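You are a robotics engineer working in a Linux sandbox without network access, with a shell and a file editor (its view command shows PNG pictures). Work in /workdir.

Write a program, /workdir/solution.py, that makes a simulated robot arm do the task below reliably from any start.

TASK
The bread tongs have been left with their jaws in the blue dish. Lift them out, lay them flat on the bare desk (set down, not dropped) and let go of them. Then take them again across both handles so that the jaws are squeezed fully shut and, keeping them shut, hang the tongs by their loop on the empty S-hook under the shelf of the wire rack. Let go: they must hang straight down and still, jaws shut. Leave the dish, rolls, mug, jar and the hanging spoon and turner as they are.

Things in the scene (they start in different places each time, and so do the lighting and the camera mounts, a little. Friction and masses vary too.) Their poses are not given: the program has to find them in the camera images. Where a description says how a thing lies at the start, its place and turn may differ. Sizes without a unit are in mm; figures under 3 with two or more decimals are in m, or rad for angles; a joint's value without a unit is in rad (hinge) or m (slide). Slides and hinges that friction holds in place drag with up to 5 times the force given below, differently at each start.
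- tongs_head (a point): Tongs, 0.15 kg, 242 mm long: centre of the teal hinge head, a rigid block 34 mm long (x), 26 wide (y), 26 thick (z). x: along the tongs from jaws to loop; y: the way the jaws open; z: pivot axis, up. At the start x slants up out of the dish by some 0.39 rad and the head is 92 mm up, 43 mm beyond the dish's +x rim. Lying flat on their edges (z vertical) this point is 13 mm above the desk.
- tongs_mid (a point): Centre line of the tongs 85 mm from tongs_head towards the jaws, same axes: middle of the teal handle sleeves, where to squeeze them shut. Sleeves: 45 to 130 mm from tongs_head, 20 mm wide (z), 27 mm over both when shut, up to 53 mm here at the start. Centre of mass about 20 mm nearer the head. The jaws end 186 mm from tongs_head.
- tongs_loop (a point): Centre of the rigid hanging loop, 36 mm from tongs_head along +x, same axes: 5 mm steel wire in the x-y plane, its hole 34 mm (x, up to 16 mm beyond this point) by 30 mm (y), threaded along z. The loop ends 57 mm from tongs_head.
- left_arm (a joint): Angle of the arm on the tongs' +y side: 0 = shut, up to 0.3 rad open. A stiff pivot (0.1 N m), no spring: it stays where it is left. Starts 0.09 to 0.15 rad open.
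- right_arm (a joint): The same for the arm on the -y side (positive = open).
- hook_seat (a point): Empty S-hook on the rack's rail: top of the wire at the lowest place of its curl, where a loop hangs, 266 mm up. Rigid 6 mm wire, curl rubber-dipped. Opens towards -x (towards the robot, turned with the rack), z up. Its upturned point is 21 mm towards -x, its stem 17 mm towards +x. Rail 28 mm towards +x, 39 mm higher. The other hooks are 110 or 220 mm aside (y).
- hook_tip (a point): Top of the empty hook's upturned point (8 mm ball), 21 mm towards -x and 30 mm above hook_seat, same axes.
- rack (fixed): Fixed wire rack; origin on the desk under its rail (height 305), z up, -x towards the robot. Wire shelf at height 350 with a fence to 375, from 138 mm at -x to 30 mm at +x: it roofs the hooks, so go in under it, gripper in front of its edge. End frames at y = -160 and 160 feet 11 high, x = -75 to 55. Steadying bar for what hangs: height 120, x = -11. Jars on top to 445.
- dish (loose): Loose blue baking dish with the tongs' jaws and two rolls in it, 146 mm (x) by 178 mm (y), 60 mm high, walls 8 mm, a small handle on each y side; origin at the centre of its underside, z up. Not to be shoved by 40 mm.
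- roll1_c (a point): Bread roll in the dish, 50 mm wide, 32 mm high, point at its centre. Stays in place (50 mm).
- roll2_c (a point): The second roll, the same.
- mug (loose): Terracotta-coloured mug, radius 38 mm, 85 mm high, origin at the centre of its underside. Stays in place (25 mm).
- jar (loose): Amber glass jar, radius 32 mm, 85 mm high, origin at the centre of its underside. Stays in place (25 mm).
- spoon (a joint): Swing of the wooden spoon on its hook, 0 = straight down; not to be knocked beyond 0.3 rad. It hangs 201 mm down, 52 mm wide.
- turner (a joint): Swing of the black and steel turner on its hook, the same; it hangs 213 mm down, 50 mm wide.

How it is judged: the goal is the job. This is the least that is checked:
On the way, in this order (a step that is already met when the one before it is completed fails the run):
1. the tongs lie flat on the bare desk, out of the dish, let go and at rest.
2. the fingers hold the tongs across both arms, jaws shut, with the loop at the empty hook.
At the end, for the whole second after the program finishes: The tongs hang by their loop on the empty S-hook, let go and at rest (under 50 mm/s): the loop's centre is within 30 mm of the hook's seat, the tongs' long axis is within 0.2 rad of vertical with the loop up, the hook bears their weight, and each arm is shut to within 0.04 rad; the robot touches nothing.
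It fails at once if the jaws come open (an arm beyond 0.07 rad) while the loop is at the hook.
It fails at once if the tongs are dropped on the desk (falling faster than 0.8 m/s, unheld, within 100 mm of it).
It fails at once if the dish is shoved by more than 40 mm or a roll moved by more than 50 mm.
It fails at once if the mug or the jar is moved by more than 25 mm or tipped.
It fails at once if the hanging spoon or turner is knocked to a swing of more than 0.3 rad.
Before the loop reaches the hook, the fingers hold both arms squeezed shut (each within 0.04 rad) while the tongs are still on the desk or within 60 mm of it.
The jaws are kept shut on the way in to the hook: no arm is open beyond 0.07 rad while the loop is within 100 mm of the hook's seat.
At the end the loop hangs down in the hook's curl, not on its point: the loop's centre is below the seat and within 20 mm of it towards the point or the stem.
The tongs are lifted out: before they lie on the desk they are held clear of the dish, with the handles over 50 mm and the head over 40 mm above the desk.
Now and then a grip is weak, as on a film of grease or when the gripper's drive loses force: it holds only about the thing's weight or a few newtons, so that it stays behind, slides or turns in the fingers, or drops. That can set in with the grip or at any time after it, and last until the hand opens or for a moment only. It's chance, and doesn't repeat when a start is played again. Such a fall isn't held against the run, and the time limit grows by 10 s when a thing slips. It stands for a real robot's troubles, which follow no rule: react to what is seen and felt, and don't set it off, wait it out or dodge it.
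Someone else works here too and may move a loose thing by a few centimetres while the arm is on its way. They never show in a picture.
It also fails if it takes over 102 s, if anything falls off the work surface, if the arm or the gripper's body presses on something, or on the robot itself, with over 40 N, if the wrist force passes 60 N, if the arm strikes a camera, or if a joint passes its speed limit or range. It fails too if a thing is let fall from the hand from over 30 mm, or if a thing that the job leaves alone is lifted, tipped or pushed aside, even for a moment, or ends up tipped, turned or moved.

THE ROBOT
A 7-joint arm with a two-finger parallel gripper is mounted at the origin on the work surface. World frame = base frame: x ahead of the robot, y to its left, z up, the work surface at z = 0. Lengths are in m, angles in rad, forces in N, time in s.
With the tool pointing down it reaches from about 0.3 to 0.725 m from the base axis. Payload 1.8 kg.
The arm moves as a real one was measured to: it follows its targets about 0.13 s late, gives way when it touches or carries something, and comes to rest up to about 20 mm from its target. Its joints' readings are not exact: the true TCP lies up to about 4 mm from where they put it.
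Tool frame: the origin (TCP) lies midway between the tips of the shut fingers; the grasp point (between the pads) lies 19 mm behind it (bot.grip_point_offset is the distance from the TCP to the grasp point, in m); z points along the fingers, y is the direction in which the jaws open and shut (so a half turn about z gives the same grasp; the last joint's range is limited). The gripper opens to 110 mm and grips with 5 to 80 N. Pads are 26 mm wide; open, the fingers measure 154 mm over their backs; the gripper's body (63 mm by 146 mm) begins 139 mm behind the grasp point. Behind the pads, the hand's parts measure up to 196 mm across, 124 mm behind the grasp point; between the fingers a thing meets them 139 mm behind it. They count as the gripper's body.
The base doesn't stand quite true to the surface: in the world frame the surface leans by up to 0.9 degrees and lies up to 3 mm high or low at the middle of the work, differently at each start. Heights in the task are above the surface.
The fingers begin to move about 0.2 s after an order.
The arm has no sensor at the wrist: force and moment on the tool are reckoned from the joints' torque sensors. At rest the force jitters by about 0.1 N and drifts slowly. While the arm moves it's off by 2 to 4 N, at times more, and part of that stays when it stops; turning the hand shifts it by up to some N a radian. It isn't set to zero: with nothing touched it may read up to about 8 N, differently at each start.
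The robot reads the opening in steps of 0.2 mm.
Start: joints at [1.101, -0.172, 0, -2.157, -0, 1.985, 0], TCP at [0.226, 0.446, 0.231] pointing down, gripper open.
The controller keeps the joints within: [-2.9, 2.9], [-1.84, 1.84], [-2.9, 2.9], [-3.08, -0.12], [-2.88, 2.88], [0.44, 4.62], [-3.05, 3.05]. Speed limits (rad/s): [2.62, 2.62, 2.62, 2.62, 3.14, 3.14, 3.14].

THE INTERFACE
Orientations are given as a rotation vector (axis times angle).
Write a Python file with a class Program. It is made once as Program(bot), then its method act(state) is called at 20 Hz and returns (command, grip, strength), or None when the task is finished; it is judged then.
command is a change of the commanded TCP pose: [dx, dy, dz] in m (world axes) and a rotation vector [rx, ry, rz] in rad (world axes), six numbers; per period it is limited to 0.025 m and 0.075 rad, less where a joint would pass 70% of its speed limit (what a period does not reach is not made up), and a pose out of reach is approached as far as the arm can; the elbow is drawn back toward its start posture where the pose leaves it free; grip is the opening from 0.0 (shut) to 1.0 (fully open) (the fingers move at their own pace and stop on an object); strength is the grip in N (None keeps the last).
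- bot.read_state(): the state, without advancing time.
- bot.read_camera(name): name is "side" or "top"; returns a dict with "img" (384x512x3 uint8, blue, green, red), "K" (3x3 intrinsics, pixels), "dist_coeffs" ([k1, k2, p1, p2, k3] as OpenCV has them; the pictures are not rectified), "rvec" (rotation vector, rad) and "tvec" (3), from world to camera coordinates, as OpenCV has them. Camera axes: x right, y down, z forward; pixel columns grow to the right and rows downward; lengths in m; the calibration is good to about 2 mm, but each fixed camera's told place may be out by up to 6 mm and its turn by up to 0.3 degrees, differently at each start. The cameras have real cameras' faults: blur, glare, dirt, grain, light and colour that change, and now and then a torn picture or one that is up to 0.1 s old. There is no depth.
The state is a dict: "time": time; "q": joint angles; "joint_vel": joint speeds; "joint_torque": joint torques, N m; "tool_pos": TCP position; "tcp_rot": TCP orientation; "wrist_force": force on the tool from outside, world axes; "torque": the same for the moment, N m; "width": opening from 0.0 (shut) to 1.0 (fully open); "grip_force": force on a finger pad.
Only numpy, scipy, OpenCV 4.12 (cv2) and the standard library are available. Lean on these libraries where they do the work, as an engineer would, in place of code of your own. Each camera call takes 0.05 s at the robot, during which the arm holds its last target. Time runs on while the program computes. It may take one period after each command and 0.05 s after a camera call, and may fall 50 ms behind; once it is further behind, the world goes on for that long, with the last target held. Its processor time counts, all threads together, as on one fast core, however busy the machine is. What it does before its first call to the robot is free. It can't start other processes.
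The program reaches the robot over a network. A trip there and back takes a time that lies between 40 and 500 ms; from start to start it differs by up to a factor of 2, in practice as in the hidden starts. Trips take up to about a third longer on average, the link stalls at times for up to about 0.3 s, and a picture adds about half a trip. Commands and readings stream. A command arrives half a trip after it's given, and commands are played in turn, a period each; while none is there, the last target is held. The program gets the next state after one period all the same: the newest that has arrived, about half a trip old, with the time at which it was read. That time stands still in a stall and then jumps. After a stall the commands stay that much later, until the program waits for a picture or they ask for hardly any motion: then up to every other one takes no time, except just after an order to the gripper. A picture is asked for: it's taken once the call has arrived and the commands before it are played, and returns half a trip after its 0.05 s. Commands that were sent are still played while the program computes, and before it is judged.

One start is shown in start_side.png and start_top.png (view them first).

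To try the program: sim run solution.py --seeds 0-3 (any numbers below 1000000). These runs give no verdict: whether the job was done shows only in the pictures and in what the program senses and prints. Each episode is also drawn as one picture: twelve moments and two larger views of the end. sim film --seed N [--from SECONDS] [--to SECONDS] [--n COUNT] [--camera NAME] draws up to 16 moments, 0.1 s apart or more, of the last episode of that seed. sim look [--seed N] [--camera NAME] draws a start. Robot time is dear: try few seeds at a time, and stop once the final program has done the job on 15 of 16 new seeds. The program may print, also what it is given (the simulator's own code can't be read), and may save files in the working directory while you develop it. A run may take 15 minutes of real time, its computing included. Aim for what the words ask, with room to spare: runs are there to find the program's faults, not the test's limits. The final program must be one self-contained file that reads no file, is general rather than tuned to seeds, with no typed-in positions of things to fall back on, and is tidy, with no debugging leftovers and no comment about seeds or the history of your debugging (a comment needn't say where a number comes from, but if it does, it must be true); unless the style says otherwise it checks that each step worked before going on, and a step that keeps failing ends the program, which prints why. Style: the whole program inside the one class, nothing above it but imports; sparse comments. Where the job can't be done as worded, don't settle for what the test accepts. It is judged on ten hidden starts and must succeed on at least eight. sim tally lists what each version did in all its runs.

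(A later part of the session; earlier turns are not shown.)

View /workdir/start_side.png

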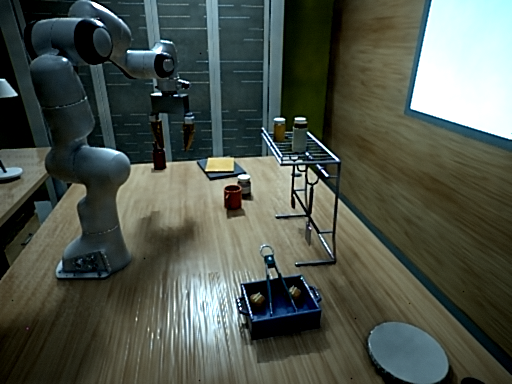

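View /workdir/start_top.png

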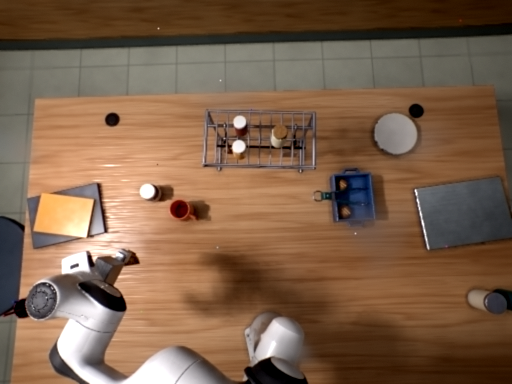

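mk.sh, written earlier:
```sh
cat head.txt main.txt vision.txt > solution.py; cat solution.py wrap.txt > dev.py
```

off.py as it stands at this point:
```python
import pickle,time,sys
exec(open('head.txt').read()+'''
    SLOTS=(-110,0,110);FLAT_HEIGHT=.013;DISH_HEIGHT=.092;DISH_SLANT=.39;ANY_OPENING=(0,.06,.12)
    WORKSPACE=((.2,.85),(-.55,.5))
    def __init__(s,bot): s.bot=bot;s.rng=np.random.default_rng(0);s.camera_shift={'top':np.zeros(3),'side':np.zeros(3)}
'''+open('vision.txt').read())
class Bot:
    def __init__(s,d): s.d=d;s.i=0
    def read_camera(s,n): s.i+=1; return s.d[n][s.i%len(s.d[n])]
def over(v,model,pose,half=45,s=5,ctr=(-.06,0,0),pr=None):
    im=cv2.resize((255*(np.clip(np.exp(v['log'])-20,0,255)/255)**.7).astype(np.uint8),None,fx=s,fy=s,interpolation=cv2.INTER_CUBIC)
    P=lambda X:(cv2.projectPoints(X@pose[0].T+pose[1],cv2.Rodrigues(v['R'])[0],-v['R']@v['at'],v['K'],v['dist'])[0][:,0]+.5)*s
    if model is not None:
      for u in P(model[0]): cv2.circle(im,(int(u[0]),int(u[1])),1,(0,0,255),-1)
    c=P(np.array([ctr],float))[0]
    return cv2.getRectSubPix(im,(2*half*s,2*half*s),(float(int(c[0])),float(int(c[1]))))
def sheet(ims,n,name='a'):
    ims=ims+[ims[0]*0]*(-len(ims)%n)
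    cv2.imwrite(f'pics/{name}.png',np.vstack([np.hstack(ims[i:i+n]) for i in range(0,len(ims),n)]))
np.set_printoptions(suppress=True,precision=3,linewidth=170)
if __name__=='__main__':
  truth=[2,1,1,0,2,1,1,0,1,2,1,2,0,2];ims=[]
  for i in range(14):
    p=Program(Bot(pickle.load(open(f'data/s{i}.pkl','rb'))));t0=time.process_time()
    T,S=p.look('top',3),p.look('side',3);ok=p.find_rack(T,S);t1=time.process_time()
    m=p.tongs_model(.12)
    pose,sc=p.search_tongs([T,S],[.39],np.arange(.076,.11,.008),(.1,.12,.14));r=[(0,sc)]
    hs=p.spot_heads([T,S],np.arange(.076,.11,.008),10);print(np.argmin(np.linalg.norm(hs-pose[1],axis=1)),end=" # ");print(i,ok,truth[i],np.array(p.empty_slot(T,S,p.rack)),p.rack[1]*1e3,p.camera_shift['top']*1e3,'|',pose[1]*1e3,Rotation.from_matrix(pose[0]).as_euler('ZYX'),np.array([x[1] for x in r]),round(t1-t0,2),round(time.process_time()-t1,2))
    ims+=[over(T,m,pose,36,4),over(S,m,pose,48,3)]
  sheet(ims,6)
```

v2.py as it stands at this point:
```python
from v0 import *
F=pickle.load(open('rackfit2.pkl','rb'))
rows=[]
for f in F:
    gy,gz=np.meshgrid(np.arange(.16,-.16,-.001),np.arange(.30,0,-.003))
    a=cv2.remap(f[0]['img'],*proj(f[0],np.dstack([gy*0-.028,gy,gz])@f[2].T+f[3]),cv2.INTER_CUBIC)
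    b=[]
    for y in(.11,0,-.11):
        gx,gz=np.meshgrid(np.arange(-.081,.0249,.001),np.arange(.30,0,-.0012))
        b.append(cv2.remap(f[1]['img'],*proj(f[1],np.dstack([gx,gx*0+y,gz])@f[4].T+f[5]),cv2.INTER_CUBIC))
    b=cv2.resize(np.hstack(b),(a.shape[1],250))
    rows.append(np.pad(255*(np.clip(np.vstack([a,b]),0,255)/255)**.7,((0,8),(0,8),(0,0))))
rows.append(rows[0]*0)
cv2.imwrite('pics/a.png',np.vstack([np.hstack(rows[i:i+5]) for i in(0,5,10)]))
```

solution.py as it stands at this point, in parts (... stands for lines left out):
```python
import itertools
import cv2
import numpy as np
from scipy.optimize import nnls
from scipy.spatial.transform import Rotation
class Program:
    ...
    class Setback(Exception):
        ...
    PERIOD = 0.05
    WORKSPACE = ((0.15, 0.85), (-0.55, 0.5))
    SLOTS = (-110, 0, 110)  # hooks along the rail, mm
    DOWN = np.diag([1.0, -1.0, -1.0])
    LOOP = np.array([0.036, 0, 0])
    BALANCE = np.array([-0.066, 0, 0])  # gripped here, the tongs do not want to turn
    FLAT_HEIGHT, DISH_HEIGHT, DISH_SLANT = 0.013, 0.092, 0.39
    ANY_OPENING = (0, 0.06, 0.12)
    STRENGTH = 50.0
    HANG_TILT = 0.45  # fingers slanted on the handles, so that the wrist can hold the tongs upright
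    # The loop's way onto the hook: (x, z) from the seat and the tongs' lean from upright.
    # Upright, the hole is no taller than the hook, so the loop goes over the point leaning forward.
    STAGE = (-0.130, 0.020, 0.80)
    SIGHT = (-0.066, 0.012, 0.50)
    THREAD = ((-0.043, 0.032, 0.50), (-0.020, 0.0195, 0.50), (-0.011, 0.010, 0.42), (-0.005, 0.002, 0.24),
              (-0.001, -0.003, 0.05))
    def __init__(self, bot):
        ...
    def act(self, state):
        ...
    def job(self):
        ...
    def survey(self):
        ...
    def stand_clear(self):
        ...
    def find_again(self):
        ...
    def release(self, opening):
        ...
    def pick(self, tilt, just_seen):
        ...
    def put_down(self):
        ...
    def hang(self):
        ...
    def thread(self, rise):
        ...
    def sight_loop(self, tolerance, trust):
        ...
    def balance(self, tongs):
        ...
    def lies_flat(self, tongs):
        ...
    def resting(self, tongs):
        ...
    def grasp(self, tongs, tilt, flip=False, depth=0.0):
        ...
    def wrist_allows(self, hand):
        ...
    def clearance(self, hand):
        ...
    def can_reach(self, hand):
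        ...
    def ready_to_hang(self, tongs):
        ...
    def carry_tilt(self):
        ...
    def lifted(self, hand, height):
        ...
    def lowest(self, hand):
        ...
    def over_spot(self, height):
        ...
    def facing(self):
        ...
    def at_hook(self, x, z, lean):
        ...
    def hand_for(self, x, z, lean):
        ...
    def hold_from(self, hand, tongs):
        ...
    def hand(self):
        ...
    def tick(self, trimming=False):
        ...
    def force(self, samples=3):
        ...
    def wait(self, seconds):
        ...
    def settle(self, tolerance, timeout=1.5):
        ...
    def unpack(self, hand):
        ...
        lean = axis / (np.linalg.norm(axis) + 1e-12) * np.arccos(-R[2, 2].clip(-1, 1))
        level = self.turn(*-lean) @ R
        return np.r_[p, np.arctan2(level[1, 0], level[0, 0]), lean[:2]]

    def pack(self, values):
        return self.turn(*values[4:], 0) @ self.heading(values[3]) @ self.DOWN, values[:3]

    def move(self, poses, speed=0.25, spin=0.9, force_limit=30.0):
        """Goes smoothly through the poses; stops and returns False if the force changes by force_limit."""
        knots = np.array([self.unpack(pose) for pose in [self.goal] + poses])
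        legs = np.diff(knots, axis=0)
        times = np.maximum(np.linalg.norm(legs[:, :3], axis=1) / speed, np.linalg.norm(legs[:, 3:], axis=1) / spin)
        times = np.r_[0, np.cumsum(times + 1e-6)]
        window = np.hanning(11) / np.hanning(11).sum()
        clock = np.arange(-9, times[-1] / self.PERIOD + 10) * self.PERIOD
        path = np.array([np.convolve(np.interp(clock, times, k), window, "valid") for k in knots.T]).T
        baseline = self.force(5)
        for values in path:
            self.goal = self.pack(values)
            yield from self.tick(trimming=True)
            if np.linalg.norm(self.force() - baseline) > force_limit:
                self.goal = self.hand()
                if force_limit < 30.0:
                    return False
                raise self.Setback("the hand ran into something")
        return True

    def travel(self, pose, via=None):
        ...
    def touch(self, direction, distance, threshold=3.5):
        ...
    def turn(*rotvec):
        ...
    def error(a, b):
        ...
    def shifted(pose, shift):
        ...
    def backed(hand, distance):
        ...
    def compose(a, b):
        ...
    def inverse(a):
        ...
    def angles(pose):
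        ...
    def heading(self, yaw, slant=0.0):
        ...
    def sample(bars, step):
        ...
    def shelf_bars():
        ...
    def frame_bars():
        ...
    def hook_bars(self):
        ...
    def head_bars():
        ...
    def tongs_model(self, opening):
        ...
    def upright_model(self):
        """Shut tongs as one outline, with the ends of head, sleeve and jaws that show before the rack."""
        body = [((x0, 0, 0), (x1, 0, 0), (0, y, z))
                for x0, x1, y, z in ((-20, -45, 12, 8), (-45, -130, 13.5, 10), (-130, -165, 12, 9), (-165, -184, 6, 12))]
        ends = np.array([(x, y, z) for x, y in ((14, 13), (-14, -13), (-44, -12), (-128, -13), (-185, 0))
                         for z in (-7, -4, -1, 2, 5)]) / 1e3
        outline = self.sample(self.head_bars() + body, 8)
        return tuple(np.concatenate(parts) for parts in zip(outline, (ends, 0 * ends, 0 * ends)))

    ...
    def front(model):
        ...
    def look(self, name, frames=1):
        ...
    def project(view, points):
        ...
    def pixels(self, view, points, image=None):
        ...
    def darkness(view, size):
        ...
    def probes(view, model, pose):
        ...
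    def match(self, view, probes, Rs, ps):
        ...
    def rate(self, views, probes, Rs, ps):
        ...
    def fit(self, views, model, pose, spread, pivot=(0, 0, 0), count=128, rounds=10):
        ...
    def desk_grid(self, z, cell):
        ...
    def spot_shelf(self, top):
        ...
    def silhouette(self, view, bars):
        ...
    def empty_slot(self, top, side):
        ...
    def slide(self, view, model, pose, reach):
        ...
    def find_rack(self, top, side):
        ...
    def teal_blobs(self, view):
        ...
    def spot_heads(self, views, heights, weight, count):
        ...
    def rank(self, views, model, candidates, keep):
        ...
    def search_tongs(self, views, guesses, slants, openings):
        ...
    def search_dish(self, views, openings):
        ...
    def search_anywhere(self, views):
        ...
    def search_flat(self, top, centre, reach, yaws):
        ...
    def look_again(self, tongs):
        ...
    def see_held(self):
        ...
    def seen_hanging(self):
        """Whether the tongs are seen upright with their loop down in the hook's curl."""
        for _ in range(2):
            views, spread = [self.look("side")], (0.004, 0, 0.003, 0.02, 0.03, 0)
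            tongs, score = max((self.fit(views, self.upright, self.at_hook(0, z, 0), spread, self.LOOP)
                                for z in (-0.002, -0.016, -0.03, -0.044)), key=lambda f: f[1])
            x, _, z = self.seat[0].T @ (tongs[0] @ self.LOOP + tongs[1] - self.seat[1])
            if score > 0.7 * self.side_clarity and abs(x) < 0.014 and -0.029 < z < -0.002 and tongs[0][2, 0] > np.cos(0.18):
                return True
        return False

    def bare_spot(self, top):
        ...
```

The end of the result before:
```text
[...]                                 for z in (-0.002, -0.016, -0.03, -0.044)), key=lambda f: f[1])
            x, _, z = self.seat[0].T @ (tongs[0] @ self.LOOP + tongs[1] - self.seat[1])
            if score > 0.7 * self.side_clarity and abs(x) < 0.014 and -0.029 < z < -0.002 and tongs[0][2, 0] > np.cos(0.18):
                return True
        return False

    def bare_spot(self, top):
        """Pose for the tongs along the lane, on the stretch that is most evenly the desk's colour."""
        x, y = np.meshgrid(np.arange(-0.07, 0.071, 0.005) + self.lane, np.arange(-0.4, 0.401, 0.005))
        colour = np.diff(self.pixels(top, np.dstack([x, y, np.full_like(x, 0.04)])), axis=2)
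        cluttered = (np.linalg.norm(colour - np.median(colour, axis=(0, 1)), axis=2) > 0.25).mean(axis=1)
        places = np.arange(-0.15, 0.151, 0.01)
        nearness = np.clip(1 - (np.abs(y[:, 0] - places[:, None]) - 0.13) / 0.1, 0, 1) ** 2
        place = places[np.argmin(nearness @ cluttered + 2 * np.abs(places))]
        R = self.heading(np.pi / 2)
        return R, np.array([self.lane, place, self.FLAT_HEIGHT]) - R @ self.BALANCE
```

```bash
cd /workdir && python3 - <<'E'
s=open('main.txt').read()
s=s.replace('''    def move(self, poses, speed=0.25, spin=0.9, force_limit=30.0):''','''    def move(self, poses, speed=0.25, spin=0.9, force_limit=np.inf):''')
s=s.replace('''            if np.linalg.norm(self.force() - baseline) > force_limit:
                self.goal = self.hand()
                if force_limit < 30.0:
                    return False
                raise self.Setback("the hand ran into something")
''','''            felt = np.linalg.norm(self.force() - baseline)
            if felt > force_limit:
                self.goal = self.hand()
                return False
            if felt > self.COLLISION_FORCE:
                self.goal = self.hand()
                raise self.Setback("the hand ran into something")
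''')
s=s.replace('''    STRENGTH = 50.0
''','''    STRENGTH, COLLISION_FORCE = 50.0, 30.0
''')
open('main.txt','w').write(s)
v=open('vision.txt').read()
v=v.replace('''        body = [((x0, 0, 0), (x1, 0, 0), (0, y, z))
                for x0, x1, y, z in ((-20, -45, 12, 8), (-45, -130, 13.5, 10), (-130, -165, 12, 9), (-165, -184, 6, 12))]
''','''        stretches = (-20, -45, 12, 8), (-45, -130, 13.5, 10), (-130, -165, 12, 9), (-165, -184, 6, 12)
        body = [((x0, 0, 0), (x1, 0, 0), (0, y, z)) for x0, x1, y, z in stretches]
''')
v=v.replace('''            if score > 0.7 * self.side_clarity and abs(x) < 0.014 and -0.029 < z < -0.002 and tongs[0][2, 0] > np.cos(0.18):
''','''            in_curl, upright = abs(x) < 0.014 and -0.029 < z < -0.002, tongs[0][2, 0] > np.cos(0.18)
            if score > 0.7 * self.side_clarity and in_curl and upright:
''')
open('vision.txt','w').write(v)
E
sh mk.sh; awk 'length>120{print FILENAME":"FNR": "length}' solution.py; python3 -m pyflakes solution.py 2>&1 | head; python3 -c "import ast;ast.parse(open('solution.py').read())"; sim tally; sim run solution.py --seeds 30-33
```

```text
versions 1-2: 14 runs
version 3, exp1.py: 1 runs, on seeds 1; peak wrist force 12 N, highest fall 0 mm, largest shift of a thing to be left alone 0 mm
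version 4, dev.py: 3 runs, on seeds 0-2; peak wrist force 10 N, highest fall 0 mm, largest shift of a thing to be left alone 0 mm
version 5, dev.py: 3 runs, on seeds 0,2-3; peak wrist force 9 N, highest fall 0 mm, largest shift of a thing to be left alone 0 mm
version 6, dev.py: 4 runs, on seeds 3-6; peak wrist force 8 N, highest fall 0 mm, largest shift of a thing to be left alone 0 mm
version 7, dev.py: 6 runs, on seeds 7-12; peak wrist force 8 N, highest fall 0 mm, largest shift of a thing to be left alone 0 mm
version 8, t_swing.py: 1 runs, on seeds 22; peak wrist force 0 N, highest fall 0 mm, largest shift of a thing to be left alone 0 mm
version 9, t_dish.py: 1 runs, on seeds 20; peak wrist force 6 N, highest fall 42 mm, largest shift of a thing to be left alone 0 mm
version 10, t_rim.py: 1 runs, on seeds 21; peak wrist force 7 N, highest fall 93 mm, largest shift of a thing to be left alone 0 mm
version 11, t_sight.py: 1 runs, on seeds 23; peak wrist force 12 N, highest fall 127 mm, largest shift of a thing to be left alone 0 mm
version 12, grab.py: 24 runs, on seeds 100-123; peak wrist force 0 N, highest fall 0 mm, largest shift of a thing to be left alone 0 mm
version 13, t_point.py: 1 runs, on seeds 24; peak wrist force 11 N, highest fall 12 mm, largest shift of a thing to be left alone 0 mm
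version 14, t_swing.py: 1 runs, on seeds 22; peak wrist force 6 N, highest fall 229 mm, largest shift of a thing to be left alone 0 mm
The program as it stands hasn't run.
seed 30: ran (56.03 s, 1.72 s of it while the program computed)
  peaks (forces smoothed over 0.04 s; joint_speed as a share of its limit): {'wrist_N': 7.63, 'joint_speed': 0.61}
  printed:
    Done: the tongs are seen hanging on the hook.
seed 31: ran (52.08 s, 1.74 s of it while the program computed)
  peaks (forces smoothed over 0.04 s; joint_speed as a share of its limit): {'wrist_N': 7.71, 'joint_speed': 0.62}
  printed:
    Done: the tongs are seen hanging on the hook.
seed 32: ran (57.73 s, 1.72 s of it while the program computed)
  peaks (forces smoothed over 0.04 s; joint_speed as a share of its limit): {'wrist_N': 6.71, 'joint_speed': 0.36}
  printed:
    Done: the tongs are seen hanging on the hook.
seed 33: ran (55.33 s, 1.76 s of it while the program computed)
  peaks (forces smoothed over 0.04 s; joint_speed as a share of its limit): {'wrist_N': 7.08, 'joint_speed': 0.67}
  printed:
    Done: the tongs are seen hanging on the hook.
seed 30 drawn, picture: /workdir/pics/film_65_30.png
seed 31 drawn, picture: /workdir/pics/film_65_31.png
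seed 32 drawn, picture: /workdir/pics/film_65_32.png
seed 33 drawn, picture: /workdir/pics/film_65_33.png
4 run
```

View /workdir/pics/film_65_30.png

View /workdir/pics/film_65_31.png

View /workdir/pics/film_65_32.png

View /workdir/pics/film_65_33.png

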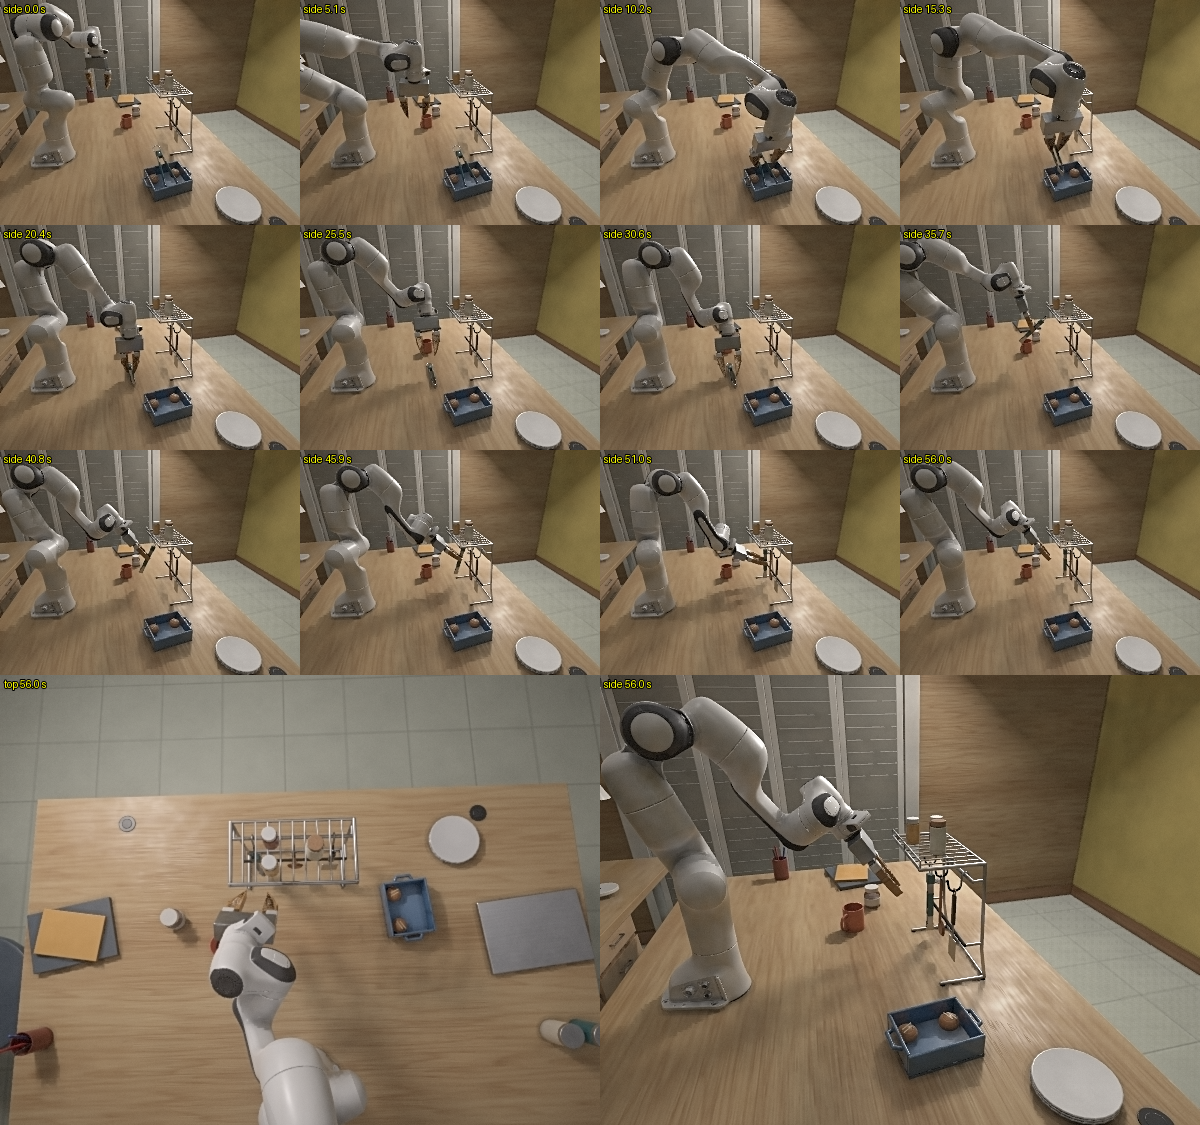

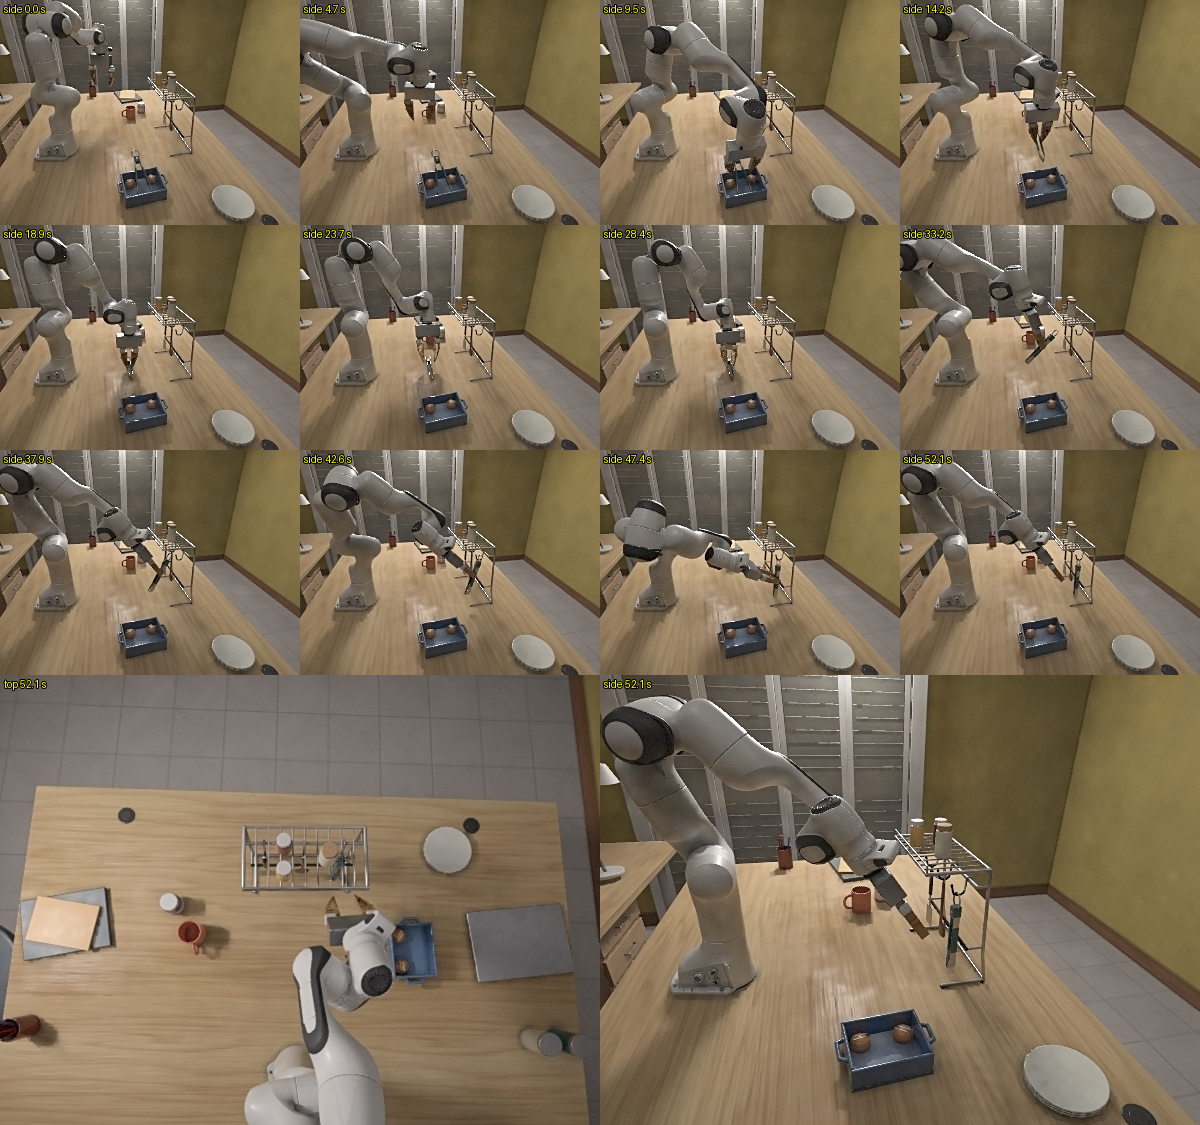

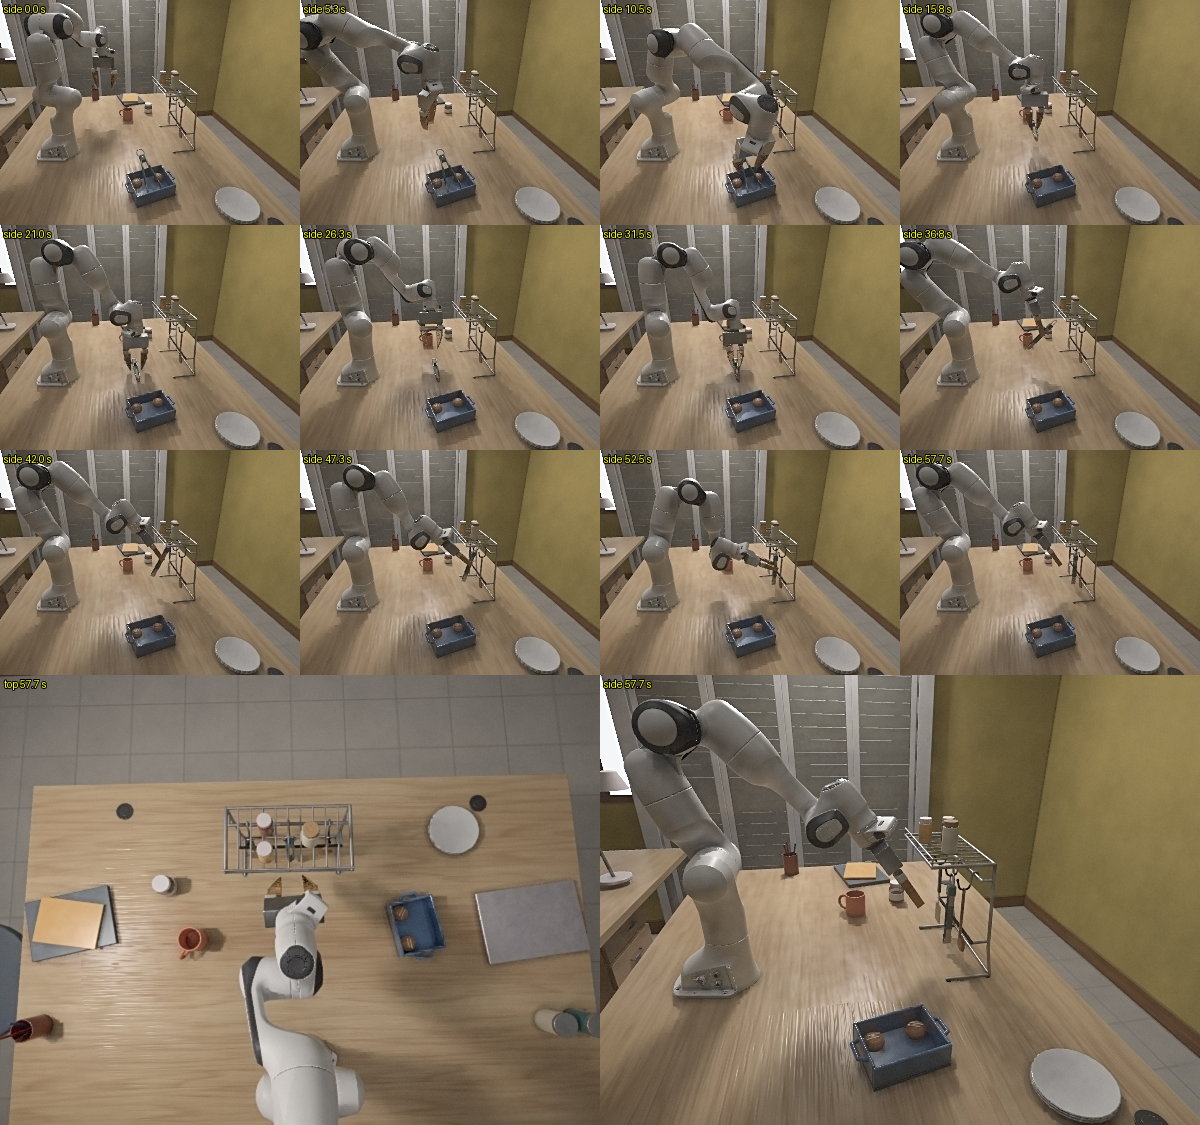

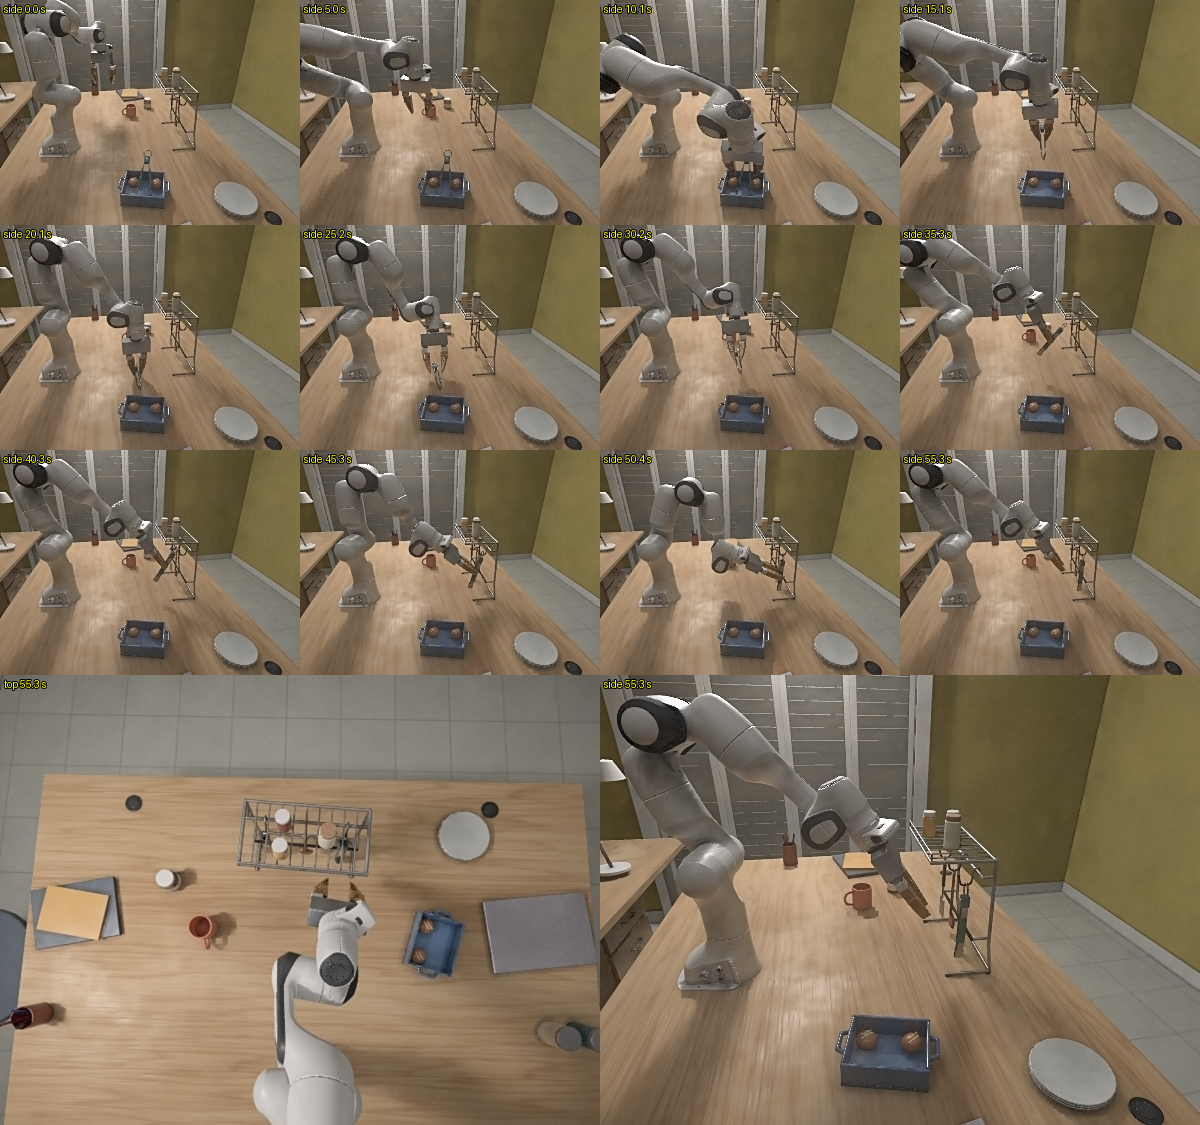

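```bash
cd /workdir && sim run solution.py --seeds 34-39
```

```text
seed 34: ran (56.27 s, 1.79 s of it while the program computed)
  peaks (forces smoothed over 0.04 s; joint_speed as a share of its limit): {'wrist_N': 7.9, 'joint_speed': 0.55}
  printed:
    Done: the tongs are seen hanging on the hook.
seed 35: ran (55.9 s, 1.78 s of it while the program computed)
  peaks (forces smoothed over 0.04 s; joint_speed as a share of its limit): {'wrist_N': 8.21, 'joint_speed': 0.61}
  printed:
    Done: the tongs are seen hanging on the hook.
seed 36: ran (54.41 s, 1.78 s of it while the program computed)
  peaks (forces smoothed over 0.04 s; joint_speed as a share of its limit): {'wrist_N': 5.29, 'joint_speed': 0.46}
  printed:
    Done: the tongs are seen hanging on the hook.
seed 37: ran (61.38 s, 1.8 s of it while the program computed)
  peaks (forces smoothed over 0.04 s; joint_speed as a share of its limit): {'wrist_N': 9.52, 'joint_speed': 0.38}
  printed:
    Done: the tongs are seen hanging on the hook.
seed 38: ran (53.53 s, 1.75 s of it while the program computed)
  peaks (forces smoothed over 0.04 s; joint_speed as a share of its limit): {'wrist_N': 5.29, 'joint_speed': 0.68}
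  printed:
    Done: the tongs are seen hanging on the hook.
seed 39: ran (55.28 s, 1.68 s of it while the program computed)
  peaks (forces smoothed over 0.04 s; joint_speed as a share of its limit): {'wrist_N': 5.96, 'joint_speed': 0.4}
  printed:
    Done: the tongs are seen hanging on the hook.
seed 34 drawn, picture: /workdir/pics/film_71_34.png
seed 35 drawn, picture: /workdir/pics/film_71_35.png
seed 36 drawn, picture: /workdir/pics/film_71_36.png
seed 37 drawn, picture: /workdir/pics/film_71_37.png
seed 38 drawn, picture: /workdir/pics/film_71_38.png
seed 39 drawn, picture: /workdir/pics/film_71_39.png
6 run
```

```bash
cd /workdir && cat > sheet.py <<'E'
import sys,cv2,numpy as np,glob
rows=[]
for s in sys.argv[1:]:
    im=cv2.imread(sorted(glob.glob(f'pics/film_*_{s}.png'))[-1])
    a=im[225:450,300:600]; b=im[780:1100,820:1060]
    t=cv2.resize(b,None,fx=1.6,fy=1.6,interpolation=cv2.INTER_CUBIC)
    a=cv2.resize(a,(t.shape[1],288))
    c=np.vstack([a,t]); cv2.putText(c,s,(5,330),0,1,(0,255,255),2); rows.append(c)
cv2.imwrite('pics/a.png',np.vstack([np.hstack(rows[:3]),np.hstack(rows[3:6])]))
E
python3 sheet.py 34 35 36 37 38 39; sim tally | tail -2
```

View /workdir/pics/a.png

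```text
version 14, t_swing.py: 1 runs, on seeds 22; peak wrist force 6 N, highest fall 229 mm, largest shift of a thing to be left alone 0 mm
version 15, solution.py as it stands: 10 runs, on seeds 30-39; peak wrist force 10 N, highest fall 0 mm, largest shift of a thing to be left alone 0 mm
```

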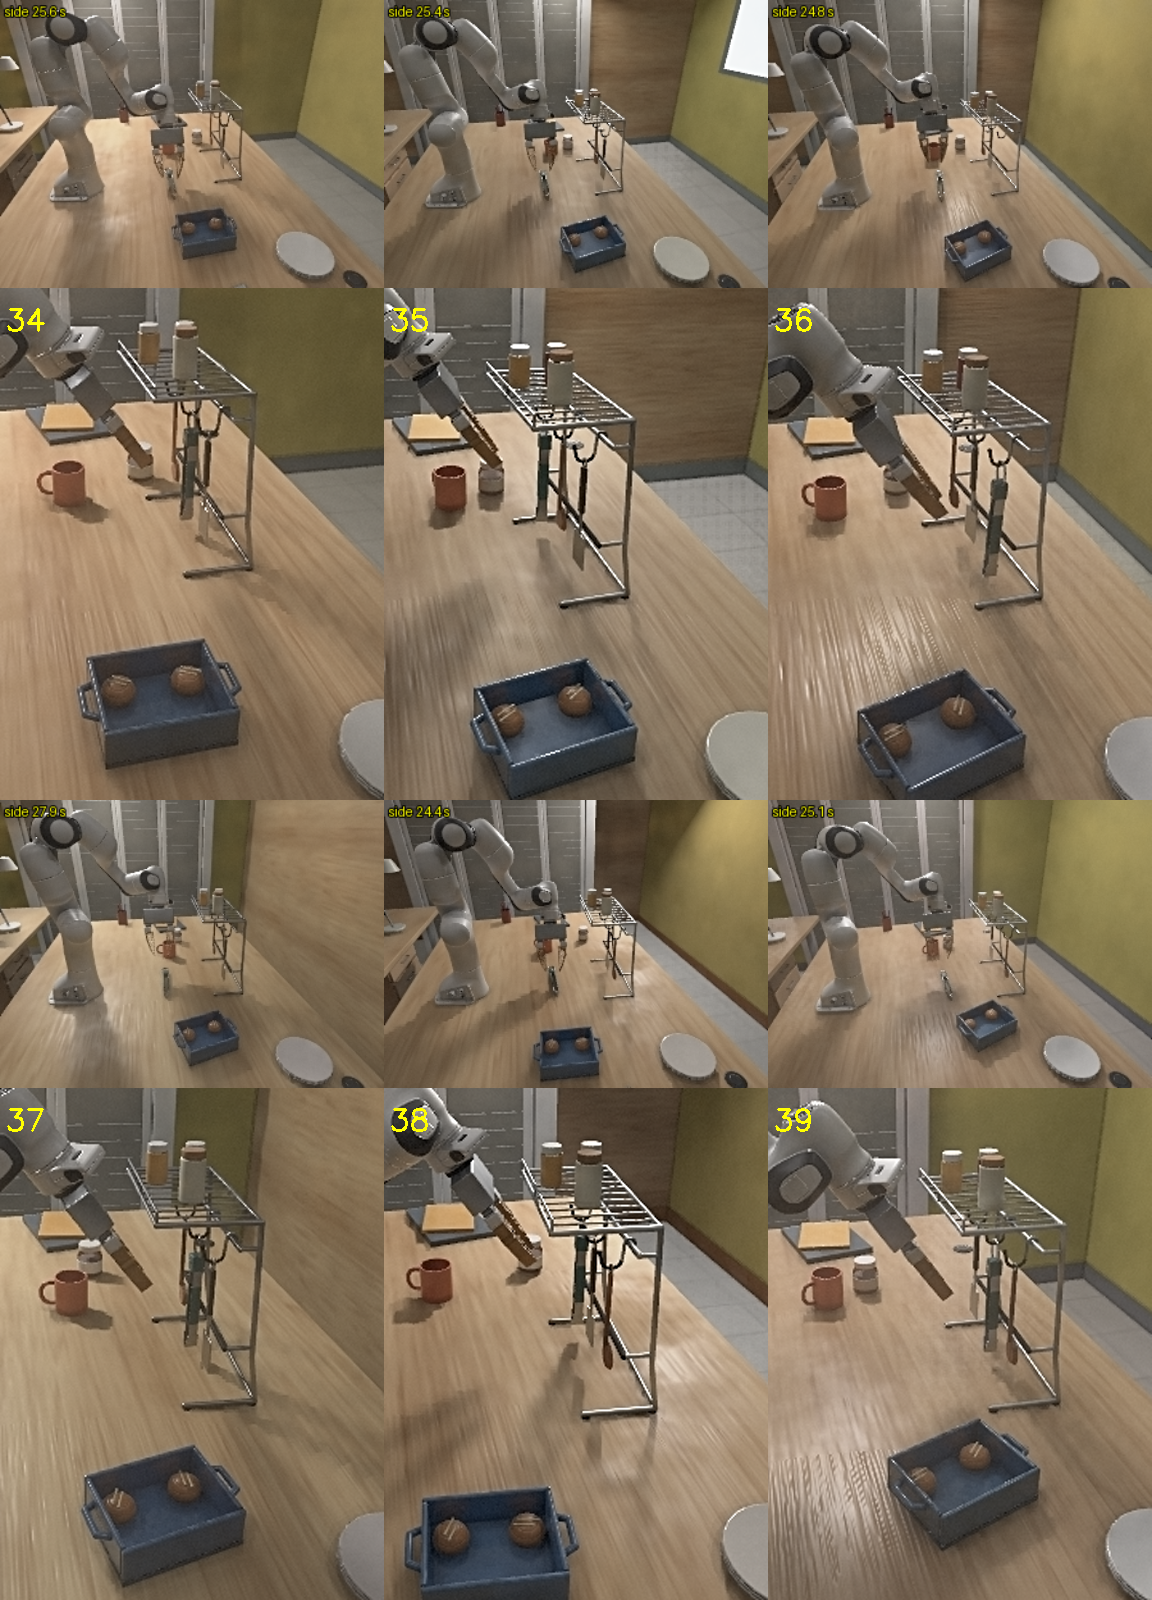

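```bash
cd /workdir && sim run solution.py --seeds 40-45; sim film --seed 36 --from 52.8 --to 54.4 --n 16 --camera side
```

```text
seed 40: ran (52.43 s, 1.75 s of it while the program computed)
  peaks (forces smoothed over 0.04 s; joint_speed as a share of its limit): {'wrist_N': 5.69, 'joint_speed': 0.58}
  printed:
    Done: the tongs are seen hanging on the hook.
seed 41: ran (57.13 s, 1.85 s of it while the program computed)
  peaks (forces smoothed over 0.04 s; joint_speed as a share of its limit): {'wrist_N': 6.61, 'joint_speed': 0.43}
  printed:
    Done: the tongs are seen hanging on the hook.
seed 42: ran (56.48 s, 1.87 s of it while the program computed)
  peaks (forces smoothed over 0.04 s; joint_speed as a share of its limit): {'wrist_N': 6.73, 'joint_speed': 0.42}
  printed:
    Done: the tongs are seen hanging on the hook.
seed 43: ran (52.06 s, 1.82 s of it while the program computed)
  peaks (forces smoothed over 0.04 s; joint_speed as a share of its limit): {'wrist_N': 6.06, 'joint_speed': 0.59}
  printed:
    Done: the tongs are seen hanging on the hook.
seed 44: ran (53.73 s, 1.71 s of it while the program computed)
  peaks (forces smoothed over 0.04 s; joint_speed as a share of its limit): {'wrist_N': 7.24, 'joint_speed': 0.62}
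  printed:
    Done: the tongs are seen hanging on the hook.
seed 45: ran (51.75 s, 1.86 s of it while the program computed)
  peaks (forces smoothed over 0.04 s; joint_speed as a share of its limit): {'wrist_N': 5.49, 'joint_speed': 0.51}
  printed:
    Done: the tongs are seen hanging on the hook.
seed 40 drawn, picture: /workdir/pics/film_77_40.png
seed 41 drawn, picture: /workdir/pics/film_77_41.png
seed 42 drawn, picture: /workdir/pics/film_77_42.png
seed 43 drawn, picture: /workdir/pics/film_77_43.png
seed 44 drawn, picture: /workdir/pics/film_77_44.png
seed 45 drawn, picture: /workdir/pics/film_77_45.png
6 run
picture: /workdir/pics/part_1_36.png
```

```bash
cd /workdir && python3 sheet.py 40 41 42 43 44 45; sim tally | tail -1
```

View /workdir/pics/a.png

View /workdir/pics/part_1_36.png

```text
version 15, solution.py as it stands: 16 runs, on seeds 30-45; peak wrist force 10 N, highest fall 0 mm, largest shift of a thing to be left alone 0 mm
```

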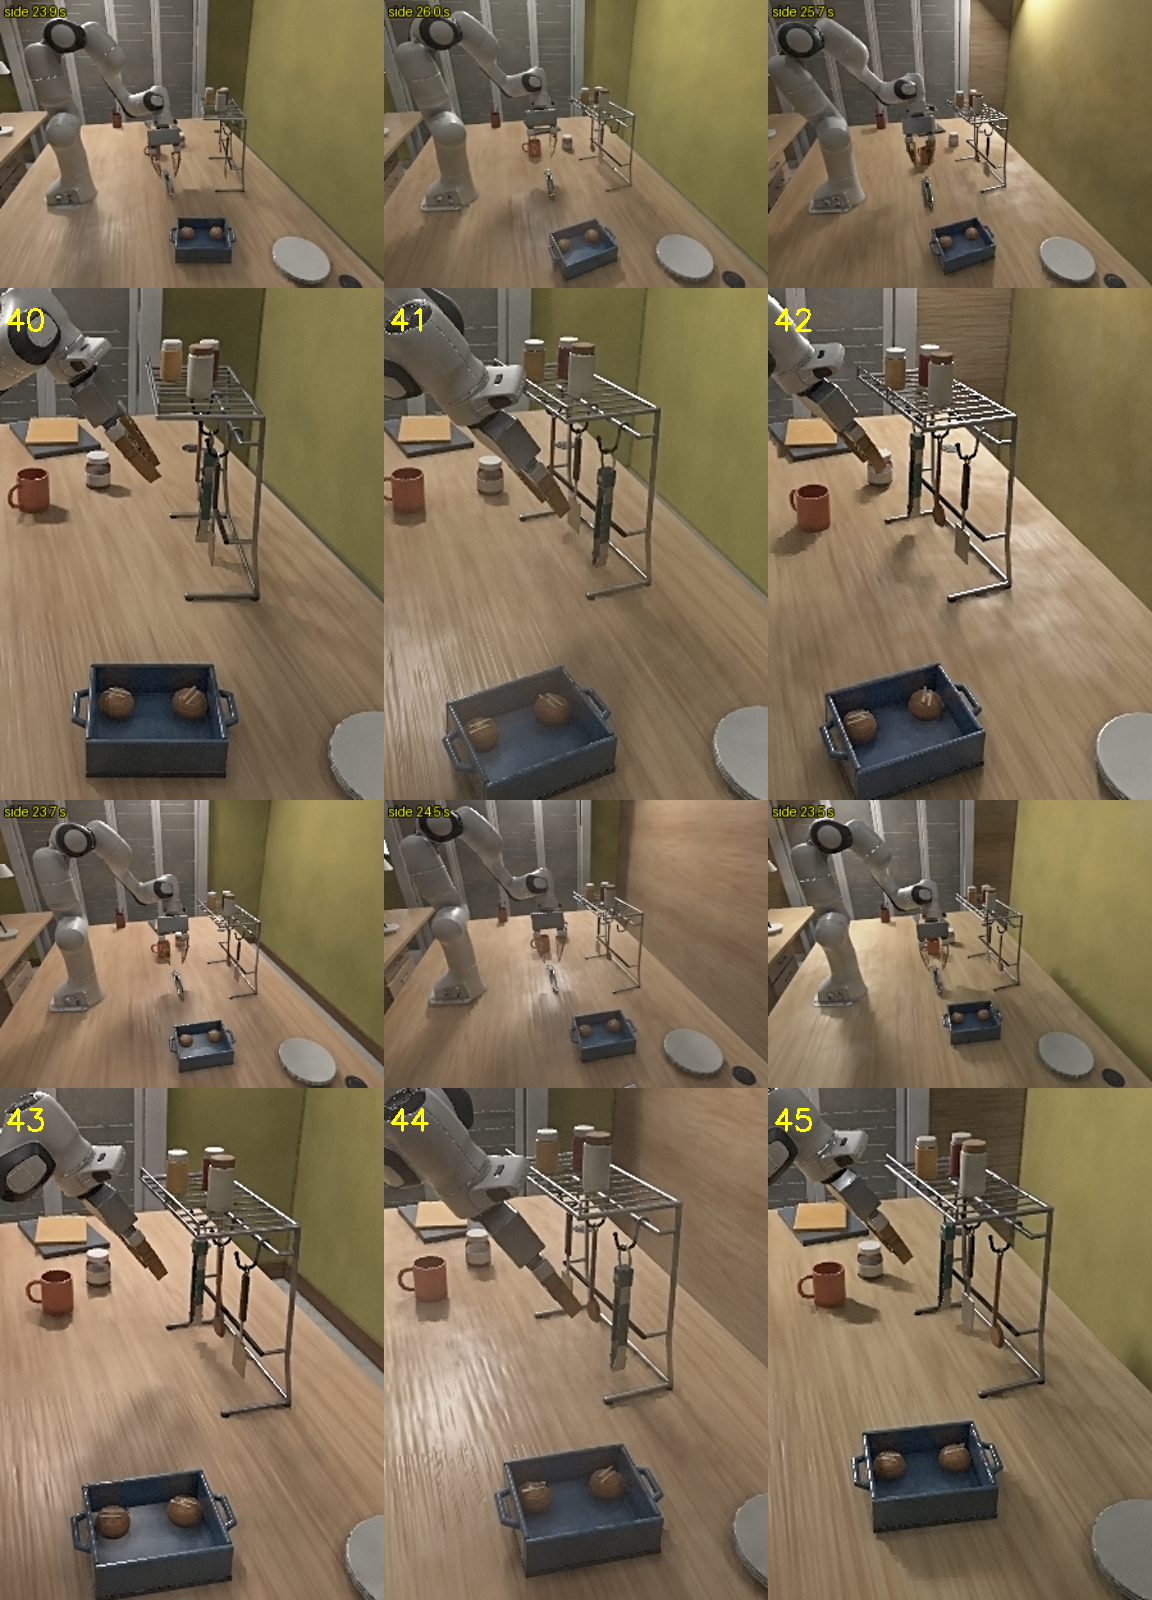

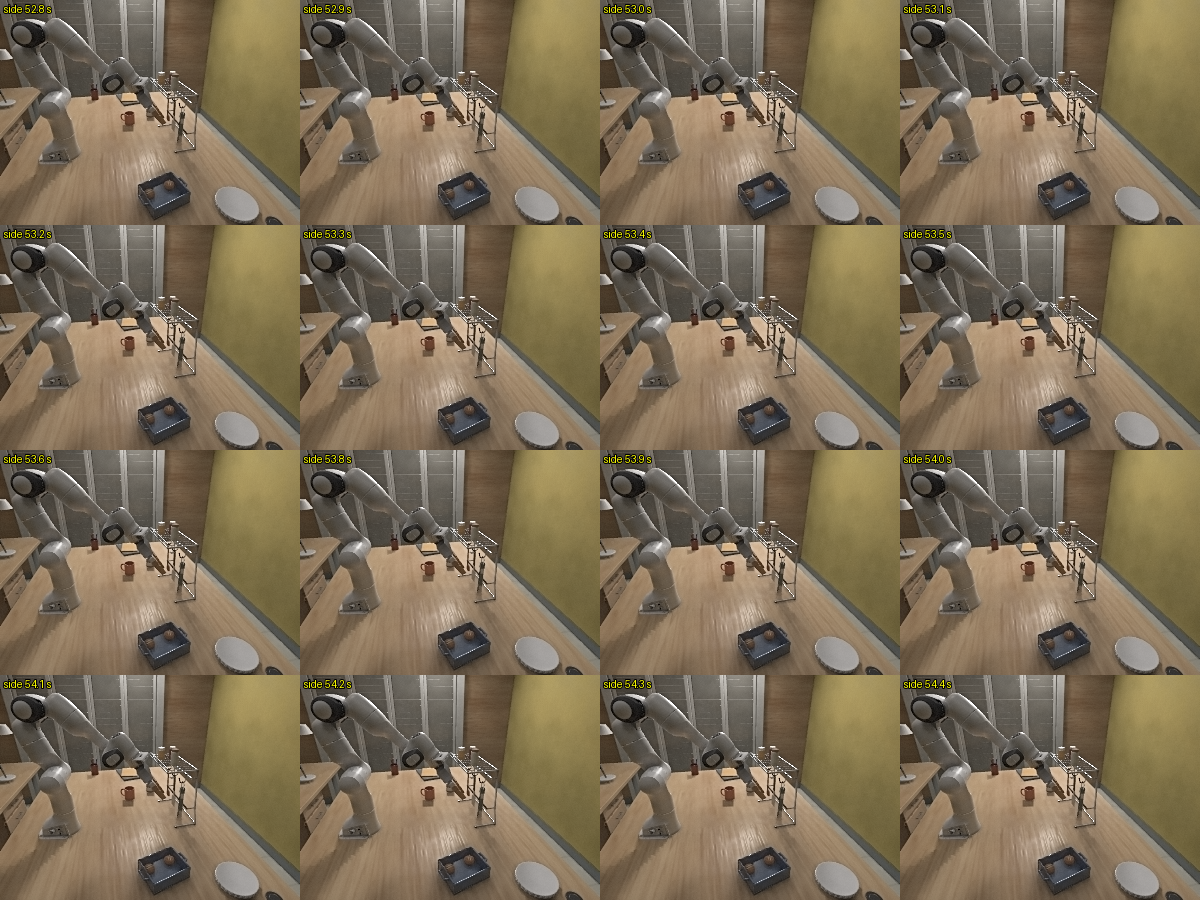

